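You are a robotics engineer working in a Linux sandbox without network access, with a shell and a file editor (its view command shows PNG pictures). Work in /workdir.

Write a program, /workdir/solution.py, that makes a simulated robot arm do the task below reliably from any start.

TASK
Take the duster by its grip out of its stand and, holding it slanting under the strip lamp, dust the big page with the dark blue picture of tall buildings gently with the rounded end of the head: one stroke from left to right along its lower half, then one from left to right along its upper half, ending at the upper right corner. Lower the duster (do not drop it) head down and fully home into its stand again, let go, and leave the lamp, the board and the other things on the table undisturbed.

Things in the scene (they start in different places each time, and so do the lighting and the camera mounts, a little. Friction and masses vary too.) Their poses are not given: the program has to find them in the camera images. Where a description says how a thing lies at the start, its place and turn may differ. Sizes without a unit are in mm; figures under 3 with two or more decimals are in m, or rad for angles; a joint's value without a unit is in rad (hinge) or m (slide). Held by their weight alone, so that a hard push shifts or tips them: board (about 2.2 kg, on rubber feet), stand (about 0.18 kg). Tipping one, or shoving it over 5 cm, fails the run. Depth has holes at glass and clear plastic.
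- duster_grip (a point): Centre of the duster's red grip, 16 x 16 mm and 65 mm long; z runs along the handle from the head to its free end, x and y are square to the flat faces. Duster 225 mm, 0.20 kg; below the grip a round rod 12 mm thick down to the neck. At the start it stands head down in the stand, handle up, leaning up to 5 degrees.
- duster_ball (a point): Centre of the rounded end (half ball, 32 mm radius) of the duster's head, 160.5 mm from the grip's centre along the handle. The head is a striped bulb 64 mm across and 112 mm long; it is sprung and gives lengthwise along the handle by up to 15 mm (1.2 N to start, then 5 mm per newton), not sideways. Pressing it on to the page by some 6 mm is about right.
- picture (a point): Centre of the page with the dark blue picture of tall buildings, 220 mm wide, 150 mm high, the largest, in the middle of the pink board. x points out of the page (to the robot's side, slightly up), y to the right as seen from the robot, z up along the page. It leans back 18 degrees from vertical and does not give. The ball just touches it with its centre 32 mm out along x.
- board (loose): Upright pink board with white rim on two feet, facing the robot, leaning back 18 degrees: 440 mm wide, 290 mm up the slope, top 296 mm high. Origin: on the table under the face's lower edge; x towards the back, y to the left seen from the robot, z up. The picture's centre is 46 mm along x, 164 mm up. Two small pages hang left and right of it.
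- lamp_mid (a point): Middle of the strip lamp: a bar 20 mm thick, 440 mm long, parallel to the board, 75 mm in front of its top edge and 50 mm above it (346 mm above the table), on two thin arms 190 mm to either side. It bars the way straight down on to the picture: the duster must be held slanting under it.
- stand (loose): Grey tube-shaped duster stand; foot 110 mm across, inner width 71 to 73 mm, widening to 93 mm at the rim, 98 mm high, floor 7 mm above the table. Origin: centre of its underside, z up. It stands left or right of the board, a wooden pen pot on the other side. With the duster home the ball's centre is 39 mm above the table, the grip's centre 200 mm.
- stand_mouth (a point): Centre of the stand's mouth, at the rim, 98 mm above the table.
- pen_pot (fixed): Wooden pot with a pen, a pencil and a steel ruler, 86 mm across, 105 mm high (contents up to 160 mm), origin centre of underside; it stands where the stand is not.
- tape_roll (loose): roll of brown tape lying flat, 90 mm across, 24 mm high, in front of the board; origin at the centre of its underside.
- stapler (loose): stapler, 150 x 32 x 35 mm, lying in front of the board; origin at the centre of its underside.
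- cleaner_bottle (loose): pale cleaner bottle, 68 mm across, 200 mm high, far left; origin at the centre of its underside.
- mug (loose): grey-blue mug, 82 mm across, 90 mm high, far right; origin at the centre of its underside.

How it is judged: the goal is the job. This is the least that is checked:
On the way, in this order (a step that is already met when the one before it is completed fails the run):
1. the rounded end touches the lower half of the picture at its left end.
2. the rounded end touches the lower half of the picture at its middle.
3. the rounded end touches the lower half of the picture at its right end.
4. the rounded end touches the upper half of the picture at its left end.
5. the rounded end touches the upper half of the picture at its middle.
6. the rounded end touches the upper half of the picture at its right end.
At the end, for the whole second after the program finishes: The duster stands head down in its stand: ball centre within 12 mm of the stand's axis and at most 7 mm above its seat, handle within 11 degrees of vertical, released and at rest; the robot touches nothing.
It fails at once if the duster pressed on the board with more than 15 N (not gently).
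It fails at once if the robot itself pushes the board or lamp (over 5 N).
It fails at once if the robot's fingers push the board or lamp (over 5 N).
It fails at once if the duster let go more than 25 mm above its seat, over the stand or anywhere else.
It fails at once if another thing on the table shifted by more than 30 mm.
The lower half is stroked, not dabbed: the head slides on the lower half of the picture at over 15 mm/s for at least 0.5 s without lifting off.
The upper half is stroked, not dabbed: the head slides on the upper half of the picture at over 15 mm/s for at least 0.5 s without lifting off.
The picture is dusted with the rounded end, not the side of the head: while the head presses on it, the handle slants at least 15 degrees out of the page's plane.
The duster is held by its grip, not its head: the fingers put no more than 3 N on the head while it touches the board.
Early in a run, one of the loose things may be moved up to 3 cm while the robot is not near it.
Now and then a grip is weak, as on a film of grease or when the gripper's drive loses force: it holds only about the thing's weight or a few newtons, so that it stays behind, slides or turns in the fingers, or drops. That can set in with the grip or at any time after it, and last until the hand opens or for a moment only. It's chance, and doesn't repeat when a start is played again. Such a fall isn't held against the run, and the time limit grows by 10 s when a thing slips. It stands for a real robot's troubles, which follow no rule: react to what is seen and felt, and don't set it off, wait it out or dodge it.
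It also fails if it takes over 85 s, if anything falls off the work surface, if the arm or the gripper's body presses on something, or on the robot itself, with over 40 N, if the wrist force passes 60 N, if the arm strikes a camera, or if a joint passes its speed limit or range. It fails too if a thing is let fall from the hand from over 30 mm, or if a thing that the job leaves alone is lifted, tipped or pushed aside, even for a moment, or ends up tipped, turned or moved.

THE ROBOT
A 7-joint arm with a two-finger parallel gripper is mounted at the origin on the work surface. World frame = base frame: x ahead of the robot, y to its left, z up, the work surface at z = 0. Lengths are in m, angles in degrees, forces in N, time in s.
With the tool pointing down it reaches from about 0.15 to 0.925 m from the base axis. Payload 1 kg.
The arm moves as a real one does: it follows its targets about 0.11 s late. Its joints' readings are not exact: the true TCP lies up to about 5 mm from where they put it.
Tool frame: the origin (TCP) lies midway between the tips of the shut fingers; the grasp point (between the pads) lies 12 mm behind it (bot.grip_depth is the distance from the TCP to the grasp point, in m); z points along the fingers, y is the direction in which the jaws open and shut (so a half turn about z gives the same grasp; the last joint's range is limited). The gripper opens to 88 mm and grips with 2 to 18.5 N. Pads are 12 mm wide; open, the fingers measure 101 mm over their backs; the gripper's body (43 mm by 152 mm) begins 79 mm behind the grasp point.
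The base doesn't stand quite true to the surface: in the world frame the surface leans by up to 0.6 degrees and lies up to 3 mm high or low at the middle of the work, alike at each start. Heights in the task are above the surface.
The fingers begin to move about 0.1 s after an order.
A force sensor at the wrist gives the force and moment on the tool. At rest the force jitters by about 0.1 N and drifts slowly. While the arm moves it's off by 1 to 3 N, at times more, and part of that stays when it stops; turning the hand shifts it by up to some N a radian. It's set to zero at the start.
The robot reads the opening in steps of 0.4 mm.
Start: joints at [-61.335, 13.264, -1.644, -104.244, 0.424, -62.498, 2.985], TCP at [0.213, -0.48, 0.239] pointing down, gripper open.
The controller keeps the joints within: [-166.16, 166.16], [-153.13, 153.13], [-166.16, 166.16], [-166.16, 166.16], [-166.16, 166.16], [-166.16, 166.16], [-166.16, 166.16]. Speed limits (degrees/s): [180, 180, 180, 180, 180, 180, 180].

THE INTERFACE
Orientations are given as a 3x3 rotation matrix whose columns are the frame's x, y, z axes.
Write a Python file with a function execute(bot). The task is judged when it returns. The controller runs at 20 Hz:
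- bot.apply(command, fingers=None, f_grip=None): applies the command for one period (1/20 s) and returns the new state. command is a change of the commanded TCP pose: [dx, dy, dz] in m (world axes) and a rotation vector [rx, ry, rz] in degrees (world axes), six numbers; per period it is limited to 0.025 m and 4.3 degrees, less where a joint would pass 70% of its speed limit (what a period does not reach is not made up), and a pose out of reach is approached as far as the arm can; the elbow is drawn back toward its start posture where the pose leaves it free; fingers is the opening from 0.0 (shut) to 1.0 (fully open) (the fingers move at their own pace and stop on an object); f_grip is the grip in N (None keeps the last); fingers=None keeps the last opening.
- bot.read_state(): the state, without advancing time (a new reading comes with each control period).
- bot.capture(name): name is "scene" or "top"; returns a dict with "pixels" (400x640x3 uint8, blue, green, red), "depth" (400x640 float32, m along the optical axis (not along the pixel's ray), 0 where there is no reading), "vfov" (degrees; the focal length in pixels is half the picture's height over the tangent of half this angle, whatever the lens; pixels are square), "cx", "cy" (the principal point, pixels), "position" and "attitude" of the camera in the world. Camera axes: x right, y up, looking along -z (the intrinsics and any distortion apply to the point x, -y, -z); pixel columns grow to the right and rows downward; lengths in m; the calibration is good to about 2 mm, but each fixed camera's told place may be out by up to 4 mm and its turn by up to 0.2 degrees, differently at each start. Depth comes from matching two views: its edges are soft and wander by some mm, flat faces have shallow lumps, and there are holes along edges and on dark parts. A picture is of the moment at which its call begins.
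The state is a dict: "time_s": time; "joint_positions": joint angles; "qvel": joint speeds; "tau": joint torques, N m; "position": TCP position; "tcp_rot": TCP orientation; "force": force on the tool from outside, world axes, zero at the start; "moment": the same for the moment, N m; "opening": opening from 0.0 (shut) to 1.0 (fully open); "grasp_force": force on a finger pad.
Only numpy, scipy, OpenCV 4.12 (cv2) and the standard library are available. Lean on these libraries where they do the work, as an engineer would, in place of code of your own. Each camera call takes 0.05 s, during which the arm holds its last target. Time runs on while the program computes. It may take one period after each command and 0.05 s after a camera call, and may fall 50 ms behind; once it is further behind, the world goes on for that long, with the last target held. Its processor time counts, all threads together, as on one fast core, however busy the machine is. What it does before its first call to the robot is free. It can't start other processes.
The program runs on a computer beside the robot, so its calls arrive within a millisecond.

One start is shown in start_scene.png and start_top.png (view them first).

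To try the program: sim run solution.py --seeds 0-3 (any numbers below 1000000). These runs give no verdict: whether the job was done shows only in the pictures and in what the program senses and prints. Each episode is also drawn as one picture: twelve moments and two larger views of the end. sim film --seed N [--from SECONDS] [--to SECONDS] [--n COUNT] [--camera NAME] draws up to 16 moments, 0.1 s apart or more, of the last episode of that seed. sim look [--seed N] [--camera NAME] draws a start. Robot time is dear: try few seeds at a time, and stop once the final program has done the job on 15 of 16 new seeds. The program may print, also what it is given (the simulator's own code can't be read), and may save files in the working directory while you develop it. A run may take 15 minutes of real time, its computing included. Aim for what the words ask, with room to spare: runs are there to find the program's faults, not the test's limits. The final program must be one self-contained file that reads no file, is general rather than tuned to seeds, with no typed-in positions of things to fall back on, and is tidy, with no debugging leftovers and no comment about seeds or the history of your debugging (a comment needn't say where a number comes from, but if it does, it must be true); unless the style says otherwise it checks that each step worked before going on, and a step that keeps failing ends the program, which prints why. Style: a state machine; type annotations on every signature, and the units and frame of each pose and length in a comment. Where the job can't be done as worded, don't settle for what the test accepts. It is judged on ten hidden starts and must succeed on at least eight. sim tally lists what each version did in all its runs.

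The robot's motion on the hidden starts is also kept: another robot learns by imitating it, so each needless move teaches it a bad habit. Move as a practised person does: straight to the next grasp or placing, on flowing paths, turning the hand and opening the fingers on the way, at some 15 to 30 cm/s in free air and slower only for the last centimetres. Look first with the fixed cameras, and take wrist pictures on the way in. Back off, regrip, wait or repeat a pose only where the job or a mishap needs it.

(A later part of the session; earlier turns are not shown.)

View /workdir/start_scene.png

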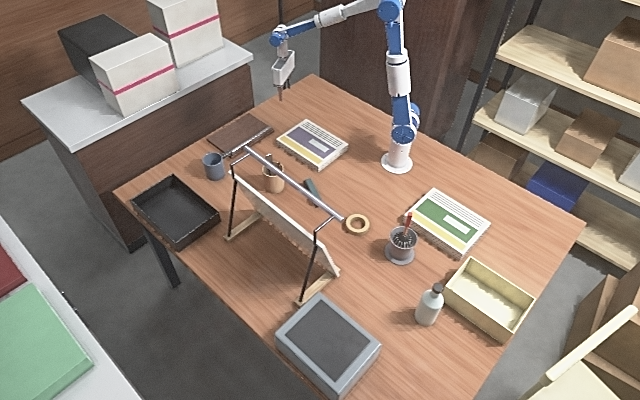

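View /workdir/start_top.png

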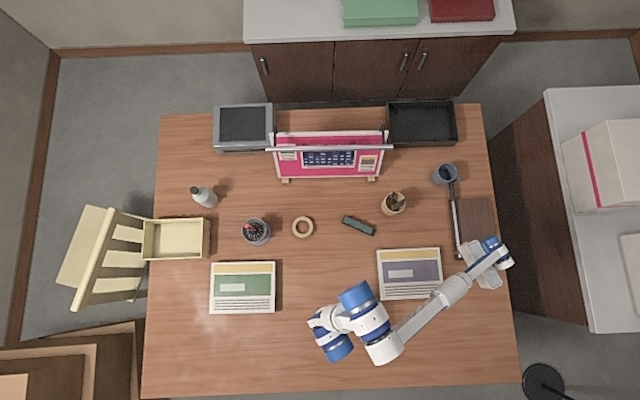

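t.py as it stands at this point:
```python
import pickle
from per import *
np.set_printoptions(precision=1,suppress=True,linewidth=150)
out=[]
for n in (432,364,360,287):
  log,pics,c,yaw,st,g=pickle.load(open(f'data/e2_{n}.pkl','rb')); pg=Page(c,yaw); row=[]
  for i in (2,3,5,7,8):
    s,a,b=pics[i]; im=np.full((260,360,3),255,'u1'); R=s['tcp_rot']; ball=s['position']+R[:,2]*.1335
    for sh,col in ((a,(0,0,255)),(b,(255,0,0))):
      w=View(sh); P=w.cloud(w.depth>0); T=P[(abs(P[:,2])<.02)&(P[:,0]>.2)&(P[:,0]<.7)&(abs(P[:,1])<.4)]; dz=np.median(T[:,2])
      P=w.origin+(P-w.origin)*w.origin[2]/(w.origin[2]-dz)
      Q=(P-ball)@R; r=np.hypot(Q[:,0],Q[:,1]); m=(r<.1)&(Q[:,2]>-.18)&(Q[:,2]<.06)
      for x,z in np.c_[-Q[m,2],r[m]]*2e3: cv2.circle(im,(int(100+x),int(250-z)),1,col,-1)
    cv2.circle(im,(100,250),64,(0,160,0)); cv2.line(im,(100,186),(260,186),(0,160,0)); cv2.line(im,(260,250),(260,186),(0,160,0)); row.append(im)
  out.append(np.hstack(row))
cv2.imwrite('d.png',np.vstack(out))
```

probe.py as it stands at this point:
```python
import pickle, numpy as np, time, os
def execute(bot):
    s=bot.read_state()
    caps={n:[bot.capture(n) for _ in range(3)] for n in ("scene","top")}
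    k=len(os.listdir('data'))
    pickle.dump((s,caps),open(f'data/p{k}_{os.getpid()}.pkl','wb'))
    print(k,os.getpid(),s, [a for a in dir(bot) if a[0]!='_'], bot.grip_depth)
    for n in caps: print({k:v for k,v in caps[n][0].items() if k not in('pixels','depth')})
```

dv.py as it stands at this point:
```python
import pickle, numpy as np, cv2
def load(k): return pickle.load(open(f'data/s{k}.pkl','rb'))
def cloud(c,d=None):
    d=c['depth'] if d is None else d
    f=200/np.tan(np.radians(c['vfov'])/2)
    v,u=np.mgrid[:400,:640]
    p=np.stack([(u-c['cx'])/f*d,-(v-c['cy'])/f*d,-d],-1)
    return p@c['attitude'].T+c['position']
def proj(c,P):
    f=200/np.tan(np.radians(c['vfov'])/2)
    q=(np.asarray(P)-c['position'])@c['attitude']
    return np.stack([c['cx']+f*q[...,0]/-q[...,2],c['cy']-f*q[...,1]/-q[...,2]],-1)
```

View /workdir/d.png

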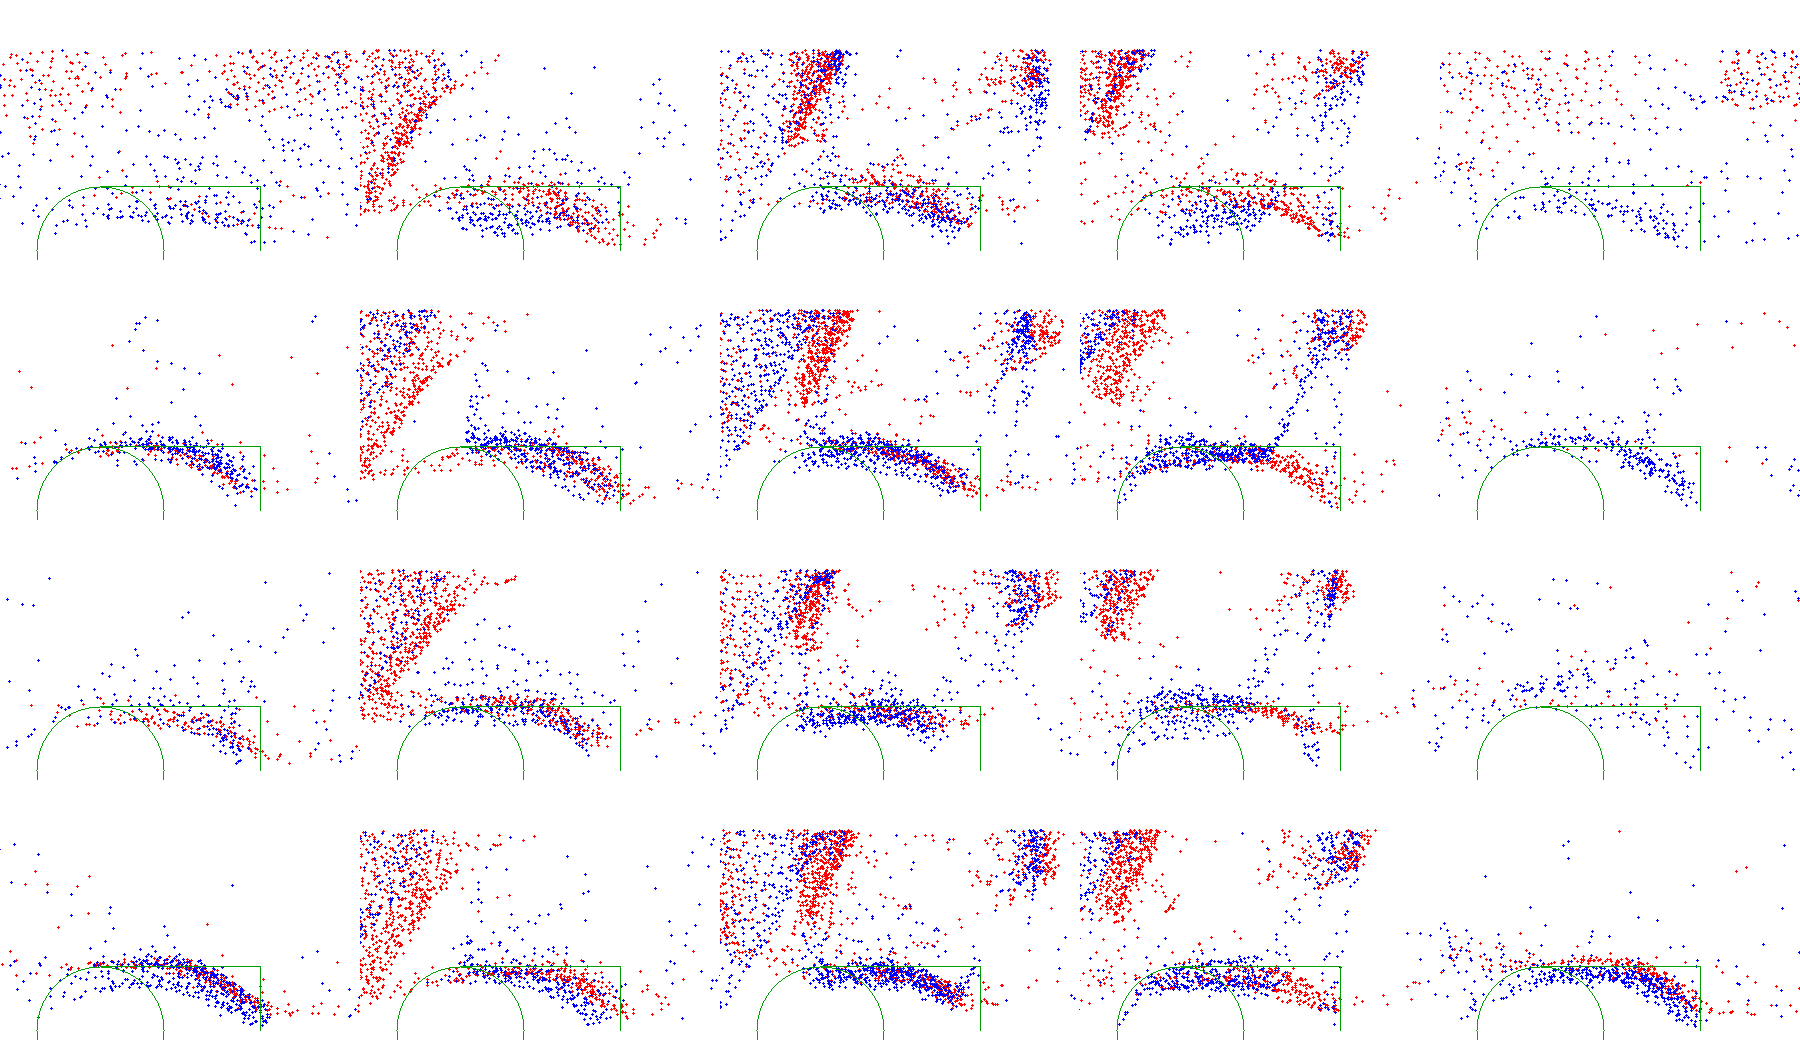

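```bash
cd /workdir; cat > t.py <<'E'
import pickle,numpy as np
for n in (432,287):
  log=pickle.load(open(f'data/e2_{n}.pkl','rb'))[0]; A=lambda k:np.array([l[k] for l in log]); t=A('time_s')
  for lag in (.06,.08,.09,.1,.11):
    r=np.linalg.norm(A('position')-np.stack([np.interp(t-lag,t,c) for c in A('cp').T],1),axis=1); print(lag,r.mean().round(4),np.percentile(r,[95,100]).round(4))
E
python3 t.py
cat > solution.py <<'E'
"""Take the duster from its stand, dust the big page in two strokes, and stand the duster back.

Lengths are in m, angles in rad, forces in N and times in s, in the world frame unless said otherwise.
A "pose" is six numbers that place the duster as the hand holds it, or would hold it: the ball's centre
(m, world), the handle's tilt from upright as a rotation vector (x and y; rad, world), and the spin about
the handle (rad; at 0 the jaws open along world y).
"""
from __future__ import annotations

from collections import Counter, deque
from dataclasses import dataclass
from enum import Enum, auto
from typing import Any, Callable, Iterator, Sequence

import cv2
import numpy as np
from scipy.interpolate import BSpline
from scipy.optimize import least_squares
from scipy.spatial.transform import Rotation

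cv2.setNumThreads(1)

Array = np.ndarray
UP = np.array([0.0, 0.0, 1.0])

# The duster (m, along its handle or across it).
GRIP_LENGTH, GRIP_TO_BALL = 0.065, 0.1605
BALL_RADIUS = 0.032
HEAD_BARREL = 0.042  # the head is taken as a capsule whose axis runs this far up from the ball's centre
HOLD_TO_BALL = 0.145  # grasp point to ball: low on the grip, for a short lever

# The stand (m, from the centre of its underside).
SEAT_HEIGHT = 0.039  # of the ball's centre
RIM_HEIGHT, RIM_RADIUS, FOOT_RADIUS = 0.098, 0.049, 0.055
CLEAR_LIFT = 0.17  # lift that clears the rim even if the duster hangs from the very end of its grip

# The board (m, page frame: x out of the page, y to the right, z up along it, origin at the page's centre).
PAGE_HEIGHT, PAGE_LEAN = 0.164, np.radians(18.0)  # of the centre above the table; from vertical
PAGE_HALF_WIDTH, PAGE_HALF_HEIGHT = 0.110, 0.075
PINK_HALF_WIDTH, PINK_BOTTOM, PINK_TOP = 0.206, -0.131, 0.129
BOARD_HALF_WIDTH = 0.220
STROKES = (((-0.096, -0.038), (0.0, -0.038), (0.098, -0.038)),  # (y, z) of the point of contact
           ((-0.096, 0.038), (0.03, 0.038), (0.098, 0.056)))

# Dusting.
SLANT = np.radians(50.0)  # of the handle above horizontal
SWING = 0.55  # share of the ball's bearing from the base that the handle follows, to keep the joints slow
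PRESS_DEPTH = 0.004  # m, along the page's normal, beyond the point where the touch is felt
TOUCH_MOMENT, PRESS_MOMENT = 0.15, 0.50  # N m at the wrist: first touch; head pressed in by some 6 mm
WRIST_TO_BALL = 0.33  # m, lever of a force on the ball about the wrist sensor

# Motion.
PERIOD, LAG = 0.05, 0.09  # s; LAG is how far a reading trails the target sent for it
CRUISE, STROKE_SPEED, LOWER_SPEED, CREEP = 0.28, 0.11, 0.09, 0.022  # m/s
ACCELERATION = 0.7  # m/s^2
TURN_RADIUS = 0.2  # m of path that one rad of turning counts for
HAND_DOWN = Rotation.from_matrix(np.diag([1.0, -1.0, -1.0]))  # world from tool, pointing down at spin 0

# The gripper.
JAW_TRAVEL, OPEN_GAP = 0.088, 0.050  # m
FIRM_GRIP, HINGE_GRIP = 18.5, 3.0  # N
MAX_TRIES = 4


def unit(vector: Array) -> Array:
    return vector / np.linalg.norm(vector, axis=-1, keepdims=True)


def bearing(vector: Array) -> float:
    """Direction of a world vector seen from above (rad from x)."""
    return float(np.arctan2(vector[1], vector[0]))


def heading(angle: float) -> Array:
    """Horizontal unit vector (world) of a bearing (rad)."""
    return np.array([np.cos(angle), np.sin(angle), 0.0])


def wrap(angle: float, span: float = 2 * np.pi) -> float:
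    return (angle + span / 2) % span - span / 2


def make_pose(ball: Array, handle: Array, spin: float) -> Array:
    """Pose from the ball's centre (m, world), the unit vector up the handle (world) and the spin (rad)."""
    tilt = np.cross(UP, handle) / np.sinc(np.arccos(np.clip(handle[2], -1.0, 1.0)) / np.pi)
    return np.r_[ball, tilt[:2], spin]


def moved(pose: Array, shift: Array) -> Array:
    """The pose shifted by a vector (m, world)."""
    return np.r_[pose[:3] + shift, pose[3:]]


def attitude(pose: Array) -> Rotation:
    """World from duster frame, whose z runs down the handle to the ball."""
    return Rotation.from_rotvec([pose[3], pose[4], 0.0]) * Rotation.from_rotvec(pose[5] * UP) * HAND_DOWN


# ---------------------------------------------------------------------------------------------- seeing

class View:
    """One picture with its camera's geometry. Points are in m (world), pixels are (column, row)."""

    def __init__(self, shot: dict[str, Any]) -> None:
        self.bgr = shot["pixels"].astype(np.float32)
        self.depth = shot["depth"]
        self.origin, self.axes = shot["position"], shot["attitude"]
        self.centre = np.array([shot["cx"], shot["cy"]])
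        self.focal = self.depth.shape[0] / 2 / np.tan(np.radians(shot["vfov"]) / 2)
        x, y = np.mgrid[0.1:0.7:30j, -0.5:0.5:40j]
        self.table = np.stack([x, y, 0 * x], -1)  # a grid on the work surface, most of it bare
        ratio = self.sample(self.depth, self.table) / ((self.origin - self.table) @ self.axes[:, 2])
        self.depth = self.depth / np.float32(np.median(ratio[abs(ratio - 1) < 0.015]))

    def project(self, points: Array) -> Array:
        local = (points - self.origin) @ self.axes
        return self.centre + self.focal * local[..., :2] / local[..., 2:] * [-1.0, 1.0]

    def rays(self, pixels: Array) -> Array:
        """World vectors through the pixels, one unit of depth long."""
        flat = (pixels - self.centre) / self.focal * [1.0, -1.0]
        return np.concatenate([flat, -np.ones_like(flat[..., :1])], -1) @ self.axes.T

    def at_height(self, pixels: Array, height: float) -> Array:
        rays = self.rays(pixels)
        return self.origin + rays * (height - self.origin[2]) / rays[..., 2:]

    def cloud(self, mask: Array) -> Array:
        rows, cols = np.nonzero(mask & (self.depth > 0))
        return self.origin + self.rays(np.c_[cols, rows]) * self.depth[rows, cols, None]

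    def cloud_near(self, point: Array, radius: float) -> Array:
        mask = np.zeros(self.depth.shape, np.uint8)
        size = 1.3 * radius * self.focal / np.linalg.norm(point - self.origin)
        cv2.circle(mask, self.project(point).round().astype(int).tolist(), int(size), 1, -1)
        points = self.cloud(mask > 0)
        return points[np.linalg.norm(points - point, axis=1) < radius]

    def sample(self, image: Array, points: Array) -> Array:
        """Values of an image of this view at a two-dimensional array of points."""
        pixels = self.project(points).astype(np.float32)
        return cv2.remap(image, pixels, None, cv2.INTER_LINEAR, borderMode=cv2.BORDER_REPLICATE)

    def hue_maps(self) -> tuple[Array, Array]:
        """Colour along the table's hue (table 1, grey 0) and across it, towards red (table and grey 0)."""
        chroma = cv2.cvtColor(self.bgr, cv2.COLOR_BGR2YCrCb)[..., 1:] - 0.5
        wood = np.median(self.sample(chroma, self.table), (0, 1))
        wood = wood / (wood @ wood)
        along, across = cv2.split(cv2.transform(chroma, np.array([wood, [-wood[1], wood[0]]])))
        return along, across


@dataclass
class Page:
    centre: Array  # m, world
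    yaw: float  # rad, bearing of the board's back

    @property
    def back(self) -> Array:
        return heading(self.yaw)

    @property
    def axes(self) -> Array:
        """World from page frame."""
        out = -self.back * np.cos(PAGE_LEAN) + UP * np.sin(PAGE_LEAN)
        right = np.cross(self.back, UP)
        return np.c_[out, right, np.cross(out, right)]

    def local(self, points: Array) -> Array:
        """World points in the page frame (m)."""
        return (points - self.centre) @ self.axes


def climb(score: Callable[[Array], Array], start: Array, step: Array, reach: int, rounds: int) -> tuple[Array, float]:
    """Maximum of a score on a grid of +-reach steps, refined on ever finer grids around the best."""
    best = np.asarray(start, float)
    for _ in range(rounds):
        ticks = [np.arange(-reach, reach + 1)] * len(best)
        trials = best + np.stack(np.meshgrid(*ticks), -1).reshape(-1, len(best)) * step
        values = score(trials)
        best, step, reach = trials[values.argmax()], step / 2, 1
    return best, float(values.max())


def white_edges() -> tuple[Array, Array]:
    """Pairs of points (m, page frame) on the white and the pink side of the page's and the rim's edges."""
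    w, h = PAGE_HALF_WIDTH, PAGE_HALF_HEIGHT
    lines = [((-w, -h), (w, -h), (0, 1), 16),  # from, to, direction of the white side, points
             ((-w, -h), (-w, 0.0), (1, 0), 8),
             ((w, -h), (w, 0.0), (-1, 0), 8),
             ((-0.19, PINK_BOTTOM), (0.19, PINK_BOTTOM), (0, -1), 24),
             ((-0.17, PINK_TOP), (0.17, PINK_TOP), (0, 1), 24),
             ((-PINK_HALF_WIDTH, -0.12), (-PINK_HALF_WIDTH, -0.02), (-1, 0), 8),
             ((PINK_HALF_WIDTH, -0.12), (PINK_HALF_WIDTH, 0.02), (1, 0), 8)]
    spots = np.vstack([np.linspace(start, end, count) for start, end, _, count in lines])
    across = np.vstack([np.tile(side, (count, 1)) for _, _, side, count in lines]) * [0.004, 0.007]
    return np.insert(spots + across, 0, 0.0, 1), np.insert(spots - across, 0, 0.0, 1)


def fit_page(view: View, guess: Page, reach: float) -> Page | None:
    """The page within reach (m) of a guess, from the edges between white and pink."""
    shade = np.log(view.bgr[..., 1] + 10.0)
    square_on = Page(np.zeros(3), 0.0).axes
    white, pink = (points @ square_on.T + PAGE_HEIGHT * UP for points in white_edges())

    def contrast(places: Array) -> Array:
        x, y, cos, sin = places[:, :1], places[:, 1:2], np.cos(places[:, 2:]), np.sin(places[:, 2:])
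        light, dark = (view.sample(shade, np.stack([x + cos * p[:, 0] - sin * p[:, 1],
                                                    y + sin * p[:, 0] + cos * p[:, 1],
                                                    0 * x + p[:, 2]], -1)) for p in (white, pink))
        return np.clip(light - dark, -0.2, 1.0).mean(1)

    step = np.array([0.003, 0.003, 0.01])
    place, score = climb(contrast, np.r_[guess.centre[:2], guess.yaw], step, round(reach / step[0]), 5)
    return Page(np.r_[place[:2], PAGE_HEIGHT], place[2]) if score > 0.35 else None


def find_page(view: View) -> Page | None:
    """The page, roughly from the depth of the board's pink face and then closely from its edges."""
    blue, green, red = cv2.split(view.bgr)
    pink = view.cloud((red > 1.5 * green) & (blue > 1.12 * green))
    pink = pink[(pink[:, 2] > 0.02) & (pink[:, 2] < 0.31) & (np.hypot(pink[:, 0], pink[:, 1]) < 0.95)]
    if len(pink) < 300:
        return None

    def off_plane(plane: Array) -> Array:
        return pink @ heading(plane[0]) - (pink[:, 2] - PAGE_HEIGHT) * np.tan(PAGE_LEAN) - plane[1]

    yaw, distance = plane = least_squares(off_plane, [0.0, np.median(pink[:, 0])], loss="cauchy", f_scale=0.005,
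                                          x_scale=0.01, max_nfev=15).x
    left = heading(yaw + np.pi / 2)
    middle = np.percentile(pink[abs(off_plane(plane)) < 0.01] @ left, [1, 99]).mean()
    return fit_page(view, Page(heading(yaw) * distance + left * middle + PAGE_HEIGHT * UP, yaw), 0.012)


def fit_stand(view: View, wood: Array, guess: Array) -> Array | None:
    """The stand's origin (m, world) near a guess, from as much of its grey outline as is in sight."""
    angles = np.linspace(0, 2 * np.pi, 48, endpoint=False)
    ring = np.c_[np.cos(angles), np.sin(angles), 0 * angles]
    away = ring[:, :2] @ unit(guess[:2] - view.origin[:2])
    far, near = ring[away > -0.1], ring[away < -0.1]
    outward = np.vstack([far, near])
    outline = np.vstack([far * RIM_RADIUS + RIM_HEIGHT * UP, near * FOOT_RADIUS + 0.004 * UP])
    grip_top = np.r_[guess[:2], SEAT_HEIGHT + GRIP_TO_BALL + GRIP_LENGTH]
    in_front = (view.depth > 0) & (view.depth < (view.origin - grip_top) @ view.axes[:, 2])
    in_sight = 1.0 - cv2.dilate(in_front.astype(np.uint8), np.ones((9, 9), np.uint8)).astype(np.float32)

    def contrast(places: Array) -> Array:
        points = np.insert(places, 2, 0.0, 1)[:, None] + outline
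        outer, inner = (view.sample(wood, points + side * outward) for side in (0.005, -0.005))
        weight = view.sample(in_sight, points)
        return (np.clip(outer - inner, -0.1, 0.7) * weight).sum(1) / np.maximum(weight.sum(1), 0.6 * len(outline))

    place, score = climb(contrast, guess[:2], np.full(2, 0.004), 9, 5)
    return np.r_[place, 0.0] if score > 0.24 else None


def fit_handle(view: View, red: Array, stand: Array, grip: Array) -> Array | None:
    """Unit vector (world) up the handle of the duster in the stand, from the red blur near grip (m, world)."""
    ball = stand + SEAT_HEIGHT * UP
    pixels = view.project(grip).round() + np.mgrid[-11:12, -11:12].reshape(2, -1).T
    seen = view.sample(red, view.at_height(pixels, grip[2])[None])[0]
    along = GRIP_TO_BALL + np.linspace(-0.5, 0.5, 7) * GRIP_LENGTH

    def misfit(model: Array) -> Array:
        """The model is the handle's slope in x and y, and the redness of the grip's sides and of its end."""
        spots = view.project(ball + along[:, None] * unit(np.r_[model[:2], 1.0]))
        blurs = np.exp(-((pixels[:, None] - spots) ** 2).sum(-1) / (2 * 2.1 ** 2))
        return model[2] * blurs.mean(1) + model[3] * blurs[:, -1] - seen

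    slope = (grip - ball)[:2] / (grip - ball)[2]
    model = least_squares(misfit, np.r_[slope, 0.7, 0.3], loss="cauchy", f_scale=0.15,
                          x_scale=[0.02, 0.02, 0.3, 0.3], max_nfev=12).x
    return unit(np.r_[model[:2], 1.0]) if model[2:].sum() > 0.4 and np.hypot(*model[:2]) < 0.2 else None


def red_spots(view: View, page: Page, wood: Array, red: Array, height: float) -> Array:
    """Places (m, world) of the red spots off the board, reddest first, taken to lie at a height (m)."""
    smooth = cv2.GaussianBlur(red, (0, 0), 1.5)
    rows, cols = np.nonzero((smooth == cv2.dilate(smooth, np.ones((9, 9)))) & (smooth > 0.2) & (wood > 0.6))
    pixels = np.c_[cols, rows][np.argsort(-smooth[rows, cols])]
    spots, rays, normal = view.at_height(pixels, height), view.rays(pixels), page.axes[:, 0]
    on_face = page.local(view.origin + rays * ((page.centre - view.origin) @ normal / (rays @ normal))[:, None])
    off_board = (abs(on_face[:, 1]) > BOARD_HALF_WIDTH) | (abs(on_face[:, 2]) > 0.15)
    return spots[off_board & (spots[:, 0] > 0.0) & (np.hypot(spots[:, 0], spots[:, 1]) < 0.85)]


def find_standing_duster(view: View, page: Page) -> tuple[Array, Array] | None:
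    """The stand's origin (m, world) and the unit vector up the handle, if the duster is in the stand."""
    wood, red = view.hue_maps()
    for spot in red_spots(view, page, wood, red, SEAT_HEIGHT + GRIP_TO_BALL + 0.015):
        if len(view.cloud_near(np.r_[spot[:2], RIM_HEIGHT], RIM_RADIUS)) < 100:
            continue
        stand = fit_stand(view, wood, spot)
        handle = None if stand is None else fit_handle(view, red, stand, spot)
        if handle is not None:
            return stand, handle
    return None


def head_support(points: Array, sights: Array, balls: Array, handles: Array) -> Array:
    """For each trial head (ball centre in m, unit vector up the handle), how many points lie on its surface.

    sights are unit vectors from the points to their cameras; all arguments share one frame.
    """
    along = handles @ points.T - (handles * balls).sum(1, keepdims=True)
    foot = along.clip(0.0, HEAD_BARREL)
    square = (points ** 2).sum(1) - 2 * balls @ points.T + (balls ** 2).sum(1, keepdims=True)
    radius = np.sqrt(np.maximum(square - 2 * along * foot + foot ** 2, 1e-8))
    facing = ((points * sights).sum(1) - balls @ sights.T - foot * (handles @ sights.T)) / radius
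    gap = (radius - BALL_RADIUS + 0.001) / 0.006
    return (np.exp(-gap ** 2) * (2 * facing + 0.5).clip(0.0, 1.0) - (gap < -2.0)).sum(1)


def off_fixtures(points: Array, page: Page, stand: Array) -> Array:
    """The points (m, world) that belong to neither the table, the board, the lamp nor the stand."""
    local = page.local(points)
    board = (local[:, 0] < 0.012) & (abs(local[:, 1]) < BOARD_HALF_WIDTH + 0.015)
    tube = (np.linalg.norm((points - stand)[:, :2], axis=1) < FOOT_RADIUS + 0.01) & (points[:, 2] < RIM_HEIGHT + 0.01)
    return points[~board & ~tube & (points[:, 2] > 0.02) & (points[:, 2] < 0.32)]


def find_fallen_duster(view: View, page: Page, stand: Array) -> tuple[Array, Array] | None:
    """The centres of the ball and of the grip (m, world) of a duster that lies on the table."""
    return None


# ---------------------------------------------------------------------------------------------- moving

class Path:
    """A rounded path that starts and ends on the first and last of some poses, with a speed profile.

    Speeds are in m/s; the last stretch, of length slow (m), is run at end_speed.
    """

    def __init__(self, corners: Sequence[Array], speed: float = CRUISE, end_speed: float = CREEP,
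                 slow: float = 0.0) -> None:
        degree = min(2, len(corners) - 1)
        knots = np.r_[[0.0] * degree, np.linspace(0, 1, len(corners) - degree + 1), [1.0] * degree]
        dense = BSpline(knots, np.array(corners), degree)(np.linspace(0, 1, 400))
        steps = np.diff(dense, axis=0) * np.repeat([1.0, TURN_RADIUS], 3)
        lengths = np.r_[0.0, np.cumsum(np.linalg.norm(steps, axis=1) + 1e-9)]
        self.marks = np.linspace(0, lengths[-1], 150)  # m along the path
        self.poses = np.stack([np.interp(self.marks, lengths, column) for column in dense.T], 1)
        curvature = np.pad(np.linalg.norm(np.diff(self.poses[:, :3], 2, axis=0), axis=1) / self.marks[1] ** 2, 1)
        landing = end_speed + 4.0 * (self.marks[-1] - slow - self.marks).clip(0.0)
        limits = np.minimum(np.sqrt(ACCELERATION / (curvature + 1e-6)), landing).clip(min(speed, CREEP), speed)
        braking = 2 * ACCELERATION * self.marks
        self.speeds = np.sqrt(np.minimum.accumulate((limits ** 2 + braking)[::-1])[::-1] - braking)
        self.done = 0.0  # m

    @property
    def left(self) -> float:
        return self.marks[-1] - self.done

    def pose(self) -> Array:
        return np.array([np.interp(self.done, self.marks, column) for column in self.poses.T])

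    def bend(self, shift: Array, within: float) -> None:
        """Shift the rest of the path (m, world), blending the shift in over the next stretch (m)."""
        share = ((self.marks - self.done) / within).clip(0.0, 1.0)
        self.poses[:, :3] += np.outer(share ** 2 * (3 - 2 * share), shift)


class DusterLost(Exception):
    """The jaws have shut on nothing."""


class DusterSlipped(Exception):
    """The duster no longer sits in the hand as it should."""


class Arm:
    """Moves the hand along paths of poses and keeps its recent readings."""

    def __init__(self, bot: Any) -> None:
        self.bot = bot
        self.state = bot.read_state()
        self.readings = deque([self.state], maxlen=40)
        self.tcp = self.state["position"].copy()  # commanded, m, world
        self.tool = Rotation.from_matrix(self.state["tcp_rot"])  # commanded, world from tool
        self.sent = deque([(self.state["time_s"], self.tcp, self.tool)], maxlen=6)
        self.gap, self.grip = JAW_TRAVEL, FIRM_GRIP  # ordered opening (m) and grip (N)
        self.holding = False
        self.speed = 0.0  # m/s along the path
        self.arrears = 0.0  # s of path still to make up after a picture
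        self.pose = np.zeros(6)
        self.set_hold(HOLD_TO_BALL * UP)

    @property
    def opening(self) -> float:
        """Gap between the pads (m)."""
        return self.state["opening"] * JAW_TRAVEL

    def grasp_point(self) -> Array:
        """Measured place of the point between the pads (m, world)."""
        return self.state["position"] - self.bot.grip_depth * self.state["tcp_rot"][:, 2]

    def ball(self) -> Array:
        """Where the measured hand puts the ball's centre (m, world)."""
        return self.grasp_point() + self.state["tcp_rot"] @ self.hold

    def recent(self, key: str, count: int, skip: int = 0) -> Array:
        """The last readings of one kind, leaving out the very latest skip."""
        values = [reading[key] for reading in self.readings]
        return np.array(values[-count - skip:len(values) - skip])

    def set_hold(self, hold: Array) -> None:
        """Take the ball to lie at hold (m, tool axes, from the grasp point); the hand stays where it is."""
        self.hold = hold
        self.skew = Rotation.align_vectors([hold], [UP])[0]  # tool from duster frame
        duster = self.tool * self.skew
        ball = self.tcp + self.tool.apply(hold - self.bot.grip_depth * UP)
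        unspun = make_pose(ball, -duster.apply(UP), 0.0)
        spin = -(attitude(unspun).inv() * duster).as_rotvec()[2]
        self.pose = np.r_[unspun[:5], self.pose[5] + wrap(spin - self.pose[5])]

    def step(self, pose: Array) -> None:
        """Command a pose for one period."""
        tool = attitude(pose) * self.skew.inv()
        tcp = pose[:3] - tool.apply(self.hold - self.bot.grip_depth * UP)
        command = np.r_[tcp - self.tcp, (tool * self.tool.inv()).as_rotvec(degrees=True)]
        self.state = self.bot.apply(command, fingers=self.gap / JAW_TRAVEL, f_grip=self.grip)
        self.pose, self.tcp, self.tool = pose, tcp, tool
        self.readings.append(self.state)
        self.sent.append((self.state["time_s"], tcp, tool))
        self.note_shortfall()
        if self.holding and self.opening < 0.008:
            raise DusterLost

    def note_shortfall(self) -> None:
        """Book what the controller did not reach, so that the next commands make it up."""
        times = [time for time, _, _ in self.sent]
        rotation = Rotation.from_matrix(self.state["tcp_rot"])
        errors = np.array([np.r_[self.state["position"] - tcp, TURN_RADIUS * (rotation * tool.inv()).as_rotvec()]
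                           for _, tcp, tool in self.sent])
        error = np.array([np.interp(self.state["time_s"] - LAG, times, column) for column in errors.T])
        slack = 0.003 + 0.15 * np.linalg.norm(errors[-1] - errors[0])
        shortfall = 0.4 * error * max(0.0, 1.0 - slack / (np.linalg.norm(error) + 1e-9))
        turn = Rotation.from_rotvec(shortfall[3:] / TURN_RADIUS)
        self.sent = deque([(time, tcp + shortfall[:3], turn * tool) for time, tcp, tool in self.sent], maxlen=6)
        _, self.tcp, self.tool = self.sent[-1]

    def follow(self, path: Path) -> Iterator[None]:
        """Run along a path, handing back control after each period."""
        while path.left > 1e-6:
            self.speed = min(self.speed + ACCELERATION * PERIOD, np.interp(path.done, path.marks, path.speeds))
            if abs(self.state["qvel"]).max() > 100.0:
                self.speed = max(0.75 * self.speed, CREEP)
            catch_up = min(self.arrears, PERIOD / 3)
            self.arrears -= catch_up
            path.done = min(path.done + self.speed * (PERIOD + catch_up), path.marks[-1])
            self.step(path.pose())
            yield

    def go(self, *corners: Array, speed: float = CRUISE) -> None:
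        for _ in self.follow(Path([self.pose, *corners], speed)):
            pass

    def wait(self, duration: float) -> None:
        self.speed = self.arrears = 0.0
        for _ in range(round(duration / PERIOD)):
            self.step(self.pose)

    def look(self, camera: str) -> View:
        """A picture of the moment of the present state."""
        self.state = self.bot.read_state()
        view = View(self.bot.capture(camera))
        self.sent.append((self.state["time_s"] + PERIOD, self.tcp, self.tool))
        self.arrears = PERIOD
        return view

    def close(self, grip: float) -> None:
        """Shut the jaws with a grip (N) until they come to rest."""
        self.gap, self.grip = 0.0, grip
        self.wait(0.25)
        for _ in range(20):
            if np.ptp(self.recent("opening", 2)) < 0.005:
                break
            self.wait(PERIOD)

    def open(self) -> bool:
        """Open the jaws; whether they are free of the grip."""
        self.gap, self.holding = OPEN_GAP, False
        for _ in range(20):
            self.wait(PERIOD)
            if self.opening > 0.8 * OPEN_GAP:
                return True
        return False


# ---------------------------------------------------------------------------------------------- the job

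class State(Enum):
    SURVEY = auto()
    REACH = auto()
    GRASP = auto()
    CARRY = auto()
    LOWER_STROKE = auto()
    CROSS = auto()
    UPPER_STROKE = auto()
    RETURN = auto()
    SEAT = auto()
    RELEASE = auto()
    INSPECT = auto()
    SEARCH = auto()
    RETRIEVE = auto()
    DONE = auto()


class Job:
    """The state machine. Each state's method does one step, checks it and names the next state."""

    page: Page
    stand: Array  # its origin, m, world
    handle: Array  # unit vector up the handle of the duster in the stand, world
    fallen: tuple[Array, Array]  # centres of the ball and the grip of a fallen duster, m, world

    def __init__(self, bot: Any) -> None:
        self.arm = Arm(bot)
        self.dusted = False
        self.trouble = ""  # the latest thing that went wrong
        self.side = 1.0  # of the stand: 1 left of the board, -1 right of it
        self.touch_at = 0.0  # m, page frame x at which the hand felt the page
        self.free_moment = 0.0  # N m, pitch moment with the head off the page
        self.seen_hold: Array | None = None  # the hold (m, tool axes) as seen before the strokes
        self.misses = 0  # searches in a row that did not find the duster

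    def run(self) -> None:
        steps: dict[State, Callable[[], State]] = {
            State.SURVEY: self.survey, State.REACH: self.reach, State.GRASP: self.grasp, State.CARRY: self.carry,
            State.LOWER_STROKE: self.lower_stroke, State.CROSS: self.cross, State.UPPER_STROKE: self.upper_stroke,
            State.RETURN: self.return_to_stand, State.SEAT: self.seat, State.RELEASE: self.release,
            State.INSPECT: self.inspect, State.SEARCH: self.search, State.RETRIEVE: self.retrieve}
        state, tries = State.SURVEY, Counter()
        while state is not State.DONE:
            tries[state] += 1
            if tries[state] > MAX_TRIES + 2 * (state is State.SEARCH):
                print(f"Giving up at {state.name}: {self.trouble}.")
                return
            try:
                state = steps[state]()
            except DusterLost:
                state = self.mishap("the duster is not in the hand", State.SEARCH)
            except DusterSlipped as slip:
                state = self.mishap(str(slip), State.INSPECT)
        print("The page is dusted and the duster is back in its stand.")

    def mishap(self, trouble: str, remedy: State) -> State:
        self.trouble = trouble
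        self.arm.speed = 0.0
        print(f"{self.arm.state['time_s']:.1f} s: {trouble}; going to {remedy.name}.")
        return remedy

    # Poses.

    def over_seat(self, lift: float, handle: Array = UP) -> Array:
        """Pose with the ball lift (m) above its seat and the jaws opening towards the board's back."""
        return make_pose(self.stand + (SEAT_HEIGHT + lift) * UP, handle, self.page.yaw + self.side * np.pi / 2)

    def at_page(self, out: float, spot: Sequence[float]) -> Array:
        """Slanting pose with the ball's surface out (m) from a spot (y, z; m, page frame).

        The jaws lie above and below the grip, so that weight and pressure cannot turn it between them.
        """
        ball = self.page.centre + self.page.axes @ [BALL_RADIUS + out, *spot]
        aim = self.page.yaw + SWING * (bearing(ball) - self.page.yaw)
        return make_pose(ball, UP * np.sin(SLANT) - heading(aim) * np.cos(SLANT), aim + self.side * np.pi / 2)

    def in_front(self, pose: Array, distance: float) -> Array:
        """The pose, drawn back if need be to lie a distance (m) in front of the page's centre."""
        return moved(pose, -self.page.back * max(0.0, (pose[:3] - self.page.centre) @ self.page.back + distance))

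    def round_the_end(self, slanted: Array) -> Array:
        """Corner pose on the way between the stand and a slanted pose, clear of the board's and lamp's ends."""
        corner = self.in_front(self.over_seat(CLEAR_LIFT - 0.01), 0.12)
        towards = slanted - corner
        return corner + towards * [0.15, 0.15, 0.0, 0.35, 0.35, 0.35]

    # Senses.

    def pitch_moments(self, count: int, skip: int = 0) -> Array:
        """Recent wrist moments (N m) about the hand's level axis; the page's push on the ball adds to them."""
        level_axes = self.arm.recent("tcp_rot", count, skip)[:, :, 0]
        return self.side * (level_axes * self.arm.recent("moment", count, skip)).sum(1)

    def check_grip(self) -> None:
        if self.arm.recent("grasp_force", 3).max() < 0.5 * FIRM_GRIP:
            raise DusterSlipped("the grip has gone weak")

    def recheck_stand(self, view: View) -> Array:
        """Follow the stand if it has been moved; its shift (m, world)."""
        stand = fit_stand(view, view.hue_maps()[0], self.stand)
        shift = np.zeros(3) if stand is None or np.linalg.norm(stand - self.stand) < 0.008 else stand - self.stand
        self.stand = self.stand + shift
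        return shift

    def recheck_page(self, view: View) -> Array:
        """Follow the board if it has been moved; its shift (m, world)."""
        page = fit_page(view, self.page, 0.003) or find_page(view) or self.page
        shift, self.page = page.centre - self.page.centre, page
        return shift

    def head_points(self, view: View, radius: float) -> Array:
        """Rows of a point (m, from the grasp point) and its sight line, in tool axes, around the held head."""
        middle = self.arm.ball() - 0.02 * self.arm.state["tcp_rot"][:, 2]
        points = off_fixtures(view.cloud_near(middle, radius), self.page, self.stand)
        tool = self.arm.state["tcp_rot"]
        return np.c_[(points - self.arm.grasp_point()) @ tool, unit(view.origin - points) @ tool]

    def fit_hold(self, rows: Array, reach: float) -> Array | None:
        """The hold (m, tool axes) that the head's points show, within reach (m) of the one assumed."""
        rows = rows.astype(np.float32)

        def support(holds: Array) -> Array:
            holds = holds.astype(np.float32)
            possible = np.linalg.norm(holds, axis=1) > HOLD_TO_BALL - 0.04
            return head_support(rows[:, :3], rows[:, 3:], holds, -unit(holds)) * possible

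        hold, score = climb(support, self.arm.hold, np.full(3, 0.011), round(reach / 0.011), 4)
        return hold if score > 60 else None

    def check_hold(self, view: View) -> None:
        """See that the duster sits as it was gripped, and later that it sits as it was first seen."""
        hold = self.fit_hold(self.head_points(view, 0.09), 0.033)
        expected, slack = (self.arm.hold, 0.018) if self.seen_hold is None else (self.seen_hold, 0.014)
        if hold is None or np.linalg.norm(hold - expected) > slack:
            raise DusterSlipped("the duster has shifted in the hand")
        if self.seen_hold is None:
            self.seen_hold = hold

    def feel_page(self) -> bool:
        """Whether the head has just met the page; if so, note where."""
        self.free_moment = float(np.median(self.pitch_moments(6, 2)))
        push = (self.arm.recent("force", 2).mean(0) - np.median(self.arm.recent("force", 6, 2), 0)) @ self.page.axes[:, 0]
        if self.pitch_moments(1)[0] - self.free_moment < TOUCH_MOMENT and push < 3.5:
            return False
        self.touch_at = self.page.local(self.arm.ball())[0] - BALL_RADIUS
        return True

    # States.

    def survey(self) -> State:
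        view = self.arm.look("top")
        page = find_page(view)
        found = None if page is None else find_standing_duster(view, page)
        if found is None:
            return self.mishap(f"the {'board' if page is None else 'duster'} is not to be seen", State.SURVEY)
        self.page, (self.stand, self.handle) = page, found
        return State.REACH

    def reach(self) -> State:
        """Bring the open fingers down around the grip."""
        arm = self.arm
        arm.gap = OPEN_GAP
        self.side = -np.sign(self.page.local(self.stand)[1])
        above = self.over_seat(0.125, self.handle)
        corners = [arm.pose, above, self.over_seat(0.05, self.handle), self.over_seat(0.0, self.handle)]
        if self.page.local(arm.pose[:3])[1] * self.side > -BOARD_HALF_WIDTH:
            towards = np.sign(self.page.local(arm.pose[:3])[1]) == self.side
            corners[1:1] = [self.in_front(moved(arm.pose + share * (above - arm.pose), 0.01 * UP), 0.2)
                            for share in ((0.4, 0.85) if towards else (0.75,))]
        path = Path(corners)
        looks = [0.13, 0.26]  # m from the end of the path
        for _ in arm.follow(path):
            if looks and path.left < looks[-1]:
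                looks.pop()
                path.bend(self.recheck_stand(arm.look("top")), max(path.left - 0.075, 0.03))
            if path.left < 0.08 and arm.recent("force", 2)[:, 2].min() - np.median(arm.recent("force", 10)[:, 2]) > 3.0:
                return self.mishap("the fingers came down on the grip", State.SEARCH)
        return State.GRASP

    def grasp(self) -> State:
        arm = self.arm
        arm.close(FIRM_GRIP)
        self.recheck_page(arm.look("top"))
        arm.wait(PERIOD)
        if not 0.013 < arm.opening < 0.025:
            arm.open()
            return self.mishap("the jaws did not shut on the grip", State.SEARCH)
        if arm.state["grasp_force"] < 0.5 * FIRM_GRIP:
            arm.open()
            return self.mishap("the grip is weak", State.GRASP)
        arm.holding, self.seen_hold = True, None
        return State.CARRY

    def carry(self) -> State:
        """Lift the duster out, slant it on the way and bring the head on to the page's lower left."""
        arm, spot = self.arm, STROKES[0][0]
        gate = self.at_page(0.12, spot)
        path = Path([arm.pose, moved(arm.pose, 0.10 * UP), moved(arm.pose, CLEAR_LIFT * UP), self.round_the_end(gate),
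                     gate, self.at_page(0.05, spot), self.at_page(-0.025, spot)], slow=0.031)
        looked = False
        for _ in arm.follow(path):
            self.check_grip()
            if not looked and path.left < 0.125:
                view, looked = arm.look("top"), True
                path.bend(self.recheck_page(view), 0.06)
                self.check_hold(view)
            if path.left < 0.07 and self.feel_page():
                return State.LOWER_STROKE
        raise DusterSlipped("the head did not meet the page")

    def stroke(self, spots: Sequence[Sequence[float]]) -> None:
        """Slide the head through the spots (y, z; m, page frame), keeping its pressure even."""
        arm, depth = self.arm, self.touch_at - PRESS_DEPTH
        set_in = (spots[0][0] + 0.01, spots[0][1])
        path = Path([arm.pose, *(self.at_page(depth, spot) for spot in (set_in, *spots[1:]))], STROKE_SPEED)
        free_force = np.median(arm.recent("force", 6, 3), 0)
        trim = 0.0  # m, out of the page
        for _ in arm.follow(path):
            self.check_grip()
            if np.linalg.norm(arm.state["force"] - free_force) > 9.0:
                raise DusterSlipped("the head pressed too hard")
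            if path.done > 0.025:
                pressure = self.pitch_moments(2) - self.free_moment
                change = 0.03 * (pressure[-1] - PRESS_MOMENT) * PERIOD
                trim += change
                if pressure.max() < TOUCH_MOMENT or abs(trim) > 0.012:
                    raise DusterSlipped("the head did not stay on the page")
                path.poses[:, :3] += change * self.page.axes[:, 0]

    def lower_stroke(self) -> State:
        self.stroke(STROKES[0])
        return State.CROSS

    def cross(self) -> State:
        """Hop from the lower right to the upper left without touching the page."""
        arm, end, spot = self.arm, STROKES[0][-1], STROKES[1][0]
        hop = self.touch_at + 0.04
        path = Path([arm.pose, self.at_page(hop, end), self.at_page(hop, spot),
                     self.at_page(self.touch_at + 0.012, spot), self.at_page(self.touch_at - 0.015, spot)], slow=0.018)
        looked = False
        for _ in arm.follow(path):
            self.check_grip()
            if not looked and path.done > 0.06:
                view, looked = arm.look("top"), True
                self.check_hold(view)
                self.recheck_stand(view)
            if path.left < 0.035 and self.feel_page():
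                return State.UPPER_STROKE
        raise DusterSlipped("the head did not meet the page")

    def upper_stroke(self) -> State:
        self.stroke(STROKES[1])
        return State.RETURN

    def return_to_stand(self) -> State:
        """Leave the page, set the duster upright on the way and bring it over the stand."""
        arm, end = self.arm, STROKES[1][-1]
        gate = self.at_page(0.13, (end[0], end[1] - 0.04))
        path = Path([arm.pose, self.at_page(0.04, end), gate, self.round_the_end(gate),
                     self.over_seat(CLEAR_LIFT), self.over_seat(0.12), self.over_seat(0.10)], end_speed=LOWER_SPEED)
        for _ in arm.follow(path):
            if not self.dusted and path.done > 0.055:
                self.check_hold(arm.look("top"))
                self.dusted = True
        return State.SEAT

    def seat(self) -> State:
        """Lower the head, giving way to the stand's funnel, until the floor bears it."""
        arm = self.arm
        free_moment = np.median(arm.recent("moment", 4), 0)
        overtravel = 0.04  # m below the seat, for a duster that has slid up in the hand
        path = Path([arm.pose, moved(arm.pose, (SEAT_HEIGHT - overtravel - arm.pose[2]) * UP)], LOWER_SPEED,
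                    slow=overtravel + 0.002)
        for _ in arm.follow(path):
            sideways = np.cross(UP, arm.state["moment"] - free_moment) / WRIST_TO_BALL  # N on the ball
            size = np.linalg.norm(sideways)
            path.poses[:, :3] += sideways / (size + 1e-9) * np.clip(0.04 * (size - 0.2), 0.0, 0.04) * PERIOD
            hanging = np.median(arm.recent("force", 12, 3)[:, 2])
            if arm.recent("force", 2)[:, 2].min() - hanging > 1.3:
                arm.wait(0.15)
                if arm.recent("force", 3)[:, 2].mean() - hanging < 1.1:
                    continue
                if arm.ball()[2] < RIM_HEIGHT - 0.005:
                    return State.RELEASE
                break
        arm.go(moved(arm.pose, (SEAT_HEIGHT + CLEAR_LIFT - arm.pose[2]) * UP))
        raise DusterSlipped("the head did not reach its seat")

    def release(self) -> State:
        """Let go and rise clear of the handle."""
        arm = self.arm
        if not arm.open():
            return self.mishap("the jaws did not open", State.RELEASE)
        arm.set_hold(HOLD_TO_BALL * UP)
        arm.go(moved(arm.pose, 0.10 * UP))
        return State.DONE if self.dusted else State.SEARCH

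    def inspect(self) -> State:
        """After a slip: hang the duster in the open, see how it sits, and bring it over the stand."""
        arm = self.arm
        arm.set_hold(HOLD_TO_BALL * UP)
        upright = self.in_front(np.r_[arm.pose[:2], SEAT_HEIGHT + CLEAR_LIFT, 0.0, 0.0, arm.pose[5]], 0.19)
        if arm.ball()[2] < RIM_HEIGHT + BALL_RADIUS and np.linalg.norm((arm.ball() - self.stand)[:2]) < RIM_RADIUS:
            return State.SEAT
        arm.go(self.in_front(moved(arm.pose, 0.02 * UP), 0.12), upright)
        arm.wait(0.15)
        top = arm.look("top")
        rows = np.vstack([self.head_points(view, 0.15) for view in (top, arm.look("scene"))])
        self.recheck_stand(top)
        hold = self.fit_hold(rows, 0.088)
        if hold is not None:
            arm.set_hold(hold)
        lean = arm.skew.inv().apply(-UP)[0]  # of the hand along the duster's x, with the duster upright
        if abs(lean) > 0.15:
            self.side = np.sign(lean) * -np.sign(self.page.local(self.stand)[1])  # lean away from the lamp
        above = self.over_seat(CLEAR_LIFT)
        for _ in arm.follow(Path([arm.pose, self.in_front(above, 0.17), above, self.over_seat(0.12),
                                  self.over_seat(0.10)], end_speed=LOWER_SPEED)):
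            pass
        return State.SEAT

    def search(self) -> State:
        """Take the empty hand out of the top camera's way and find the duster."""
        arm = self.arm
        arm.holding, arm.gap = False, OPEN_GAP
        arm.set_hold(HOLD_TO_BALL * UP)
        height = SEAT_HEIGHT + 0.13  # m, of the pose: the fingers pass over the duster in its stand
        aside = bearing(arm.pose) + (-0.8, 1.6, -0.8)[self.misses % 3]
        lookout = make_pose(0.33 * heading(aside) + height * UP, UP, aside + wrap(arm.pose[5] - bearing(arm.pose)))
        risen = moved(arm.pose, max(0.0, height - arm.pose[2]) * UP)
        arm.go(risen, self.in_front(risen, 0.2), self.in_front(lookout, 0.2))
        arm.wait(0.15)
        view = arm.look("top")
        self.recheck_page(view)
        standing = find_standing_duster(view, self.page)
        if standing is not None:
            self.misses, (self.stand, self.handle) = 0, standing
            return State.DONE if self.dusted else State.REACH
        self.recheck_stand(view)
        fallen = find_fallen_duster(view, self.page, self.stand)
        if fallen is None:
            self.misses += 1
            return self.mishap("the duster is not to be seen", State.SEARCH)
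        self.misses, self.fallen = 0, fallen
        return State.RETRIEVE

    def retrieve(self) -> State:
        return State.DONE


def execute(bot: Any) -> None:
    Job(bot).run()
E
cat > mk.py <<'E'
"""python3 mk.py [fault-spec]: builds dev.py = solution + logger (+ imitation of a bad grip)."""
import sys
src=open('solution.py').read().replace('def execute(bot','def _execute(bot')
open('dev.py','w').write(src+'''
import pickle,sys,time as _t
FAULTS=%s
class _Bot:
    def __init__(s,b): s.b=b; s.grip_depth=b.grip_depth; s.log=[]; s.pics=[]; s.tag=''; s.t0={}; s.fault=None; s.on=None; s.over=False; s.notes=[]
    def read_state(s): return s.b.read_state()
    def capture(s,n):
        st=s.b.read_state(); c=s.b.capture(n); s.pics.append((s.tag,n,st,c)); return c
    def apply(s,c,fingers=None,f_grip=None):
        t=s.b.read_state()['time_s']; f=s.fault
        if f and not s.over and f[0] in s.t0 and t>s.t0[f[0]]+f[1]:
            s.on=s.on or t
            if t>s.on+f[3] or fingers>0: s.over=True
            elif f[2]=='drop': fingers=.4
            else: f_grip=f[2]
        st=s.b.apply(c,fingers=fingers,f_grip=f_grip); s.log.append(dict(st,tag=s.tag,cmd=c)); return st
def execute(bot):
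    B=_Bot(bot)
    def wrapm(name):
        f=getattr(Job,name)
        def g(self,*a):
            B.tag=name; t=bot.read_state()['time_s']; B.t0.setdefault(name,t); B.job=self
            if name=='reach' and not hasattr(B,'key'):
                B.key='%%d_%%d'%%tuple(np.round(self.stand[:2]*100)); B.fault=FAULTS.get(B.key,FAULTS.get('*')); B.notes.append('key %%s fault %%s lean %%.1f'%%(B.key,B.fault,np.degrees(np.arccos(self.handle[2]))))
            r=f(self,*a)
            if name in('carry','cross'): B.notes.append('touch %%.1f'%%(self.touch_at*1e3))
            if name=='grasp': B.notes.append('gap %%.1f'%%(self.arm.opening*1e3))
            if name=='seat': B.notes.append('seat %%s'%%((self.arm.ball()-self.stand-SEAT_HEIGHT*UP)*1e3).round(1))
            return r
        setattr(Job,name,g)
    for n in 'survey reach grasp carry lower_stroke cross upper_stroke return_to_stand seat release inspect search retrieve'.split(): wrapm(n)
    def spy(n,fmt):
        f=getattr(Job,n)
        def g(self,*a):
            r=f(self,*a); x=fmt(self,r)
            if x: B.notes.append(x)
            return r
        setattr(Job,n,g)
    spy('fit_hold',lambda j,r:'hold %%s'%%(None if r is None else ((r-HOLD_TO_BALL*UP)*1e3).round()))
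    spy('recheck_stand',lambda j,r:r.any() and 'STAND@%%s %%s'%%(B.tag,(r*1e3).round()))
    spy('recheck_page',lambda j,r:abs(r).max()>.002 and 'page@%%s %%s'%%(B.tag,(r*1e3).round()))
    try: _execute(B)
    finally:
        print(' | '.join(B.notes)); B.tag='end'; B.capture('top'); B.capture('scene'); j=B.job
        pickle.dump((B.log,B.pics,j.page.centre,j.page.yaw,j.stand),open('data/r_%%s.pkl'%%B.key,'wb'))
'''%(sys.argv[1] if len(sys.argv)>1 else '{}'))
E
cat > t.py <<'E'
import pickle,time
from solution import *
np.set_printoptions(precision=4,suppress=True,linewidth=150)
for k in range(6):
  s,C=pickle.load(open(f'data/s{k}.pkl','rb')); t=time.process_time(); v=View(C['top'][0]); p=find_page(v); print(p,find_standing_duster(v,p),time.process_time()-t)
E
python3 t.py
```

```text
0.06 0.005 [0.0135 0.016 ]
0.08 0.0031 [0.0082 0.0097]
0.09 0.0022 [0.0056 0.0069]
0.1 0.0016 [0.0036 0.0056]
0.11 0.0015 [0.0029 0.0044]
0.06 0.005 [0.0116 0.0131]
0.08 0.0031 [0.0071 0.008 ]
0.09 0.0022 [0.0053 0.0064]
0.1 0.0015 [0.0036 0.0052]
0.11 0.0014 [0.0026 0.0044]
Page(centre=array([ 0.5739, -0.1349,  0.164 ]), yaw=np.float64(-0.12018917305199021)) (array([ 0.5549, -0.4375,  0.    ]), array([ 0.0131, -0.009 ,  0.9999])) 0.03449694400000003
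Page(centre=array([0.5528, 0.0459, 0.164 ]), yaw=np.float64(0.07760758019474648)) (array([ 0.4276, -0.3635,  0.    ]), array([ 0.0074, -0.0024,  1.    ])) 0.030223447000000014
Page(centre=array([ 0.6484, -0.0221,  0.164 ]), yaw=np.float64(-0.10172214647226435)) (array([ 0.5005, -0.3609,  0.    ]), array([0.0074, 0.0083, 0.9999])) 0.023059785000000055
Page(centre=array([ 0.5522, -0.0138,  0.164 ]), yaw=np.float64(0.019526547887942777)) (array([ 0.4492, -0.3899,  0.    ]), array([ 0.0105, -0.0063,  0.9999])) 0.02761694299999995
Page(centre=array([ 0.5946, -0.0352,  0.164 ]), yaw=np.float64(-0.10395673847359777)) (array([ 0.4506, -0.3014,  0.    ]), array([-0.0037,  0.0017,  1.    ])) 0.024648597999999966
Page(centre=array([ 0.6417, -0.0268,  0.164 ]), yaw=np.float64(0.003410806812733583)) (array([0.4493, 0.2861, 0.    ]), array([0.0115, 0.004 , 0.9999])) 0.025269918999999863
```

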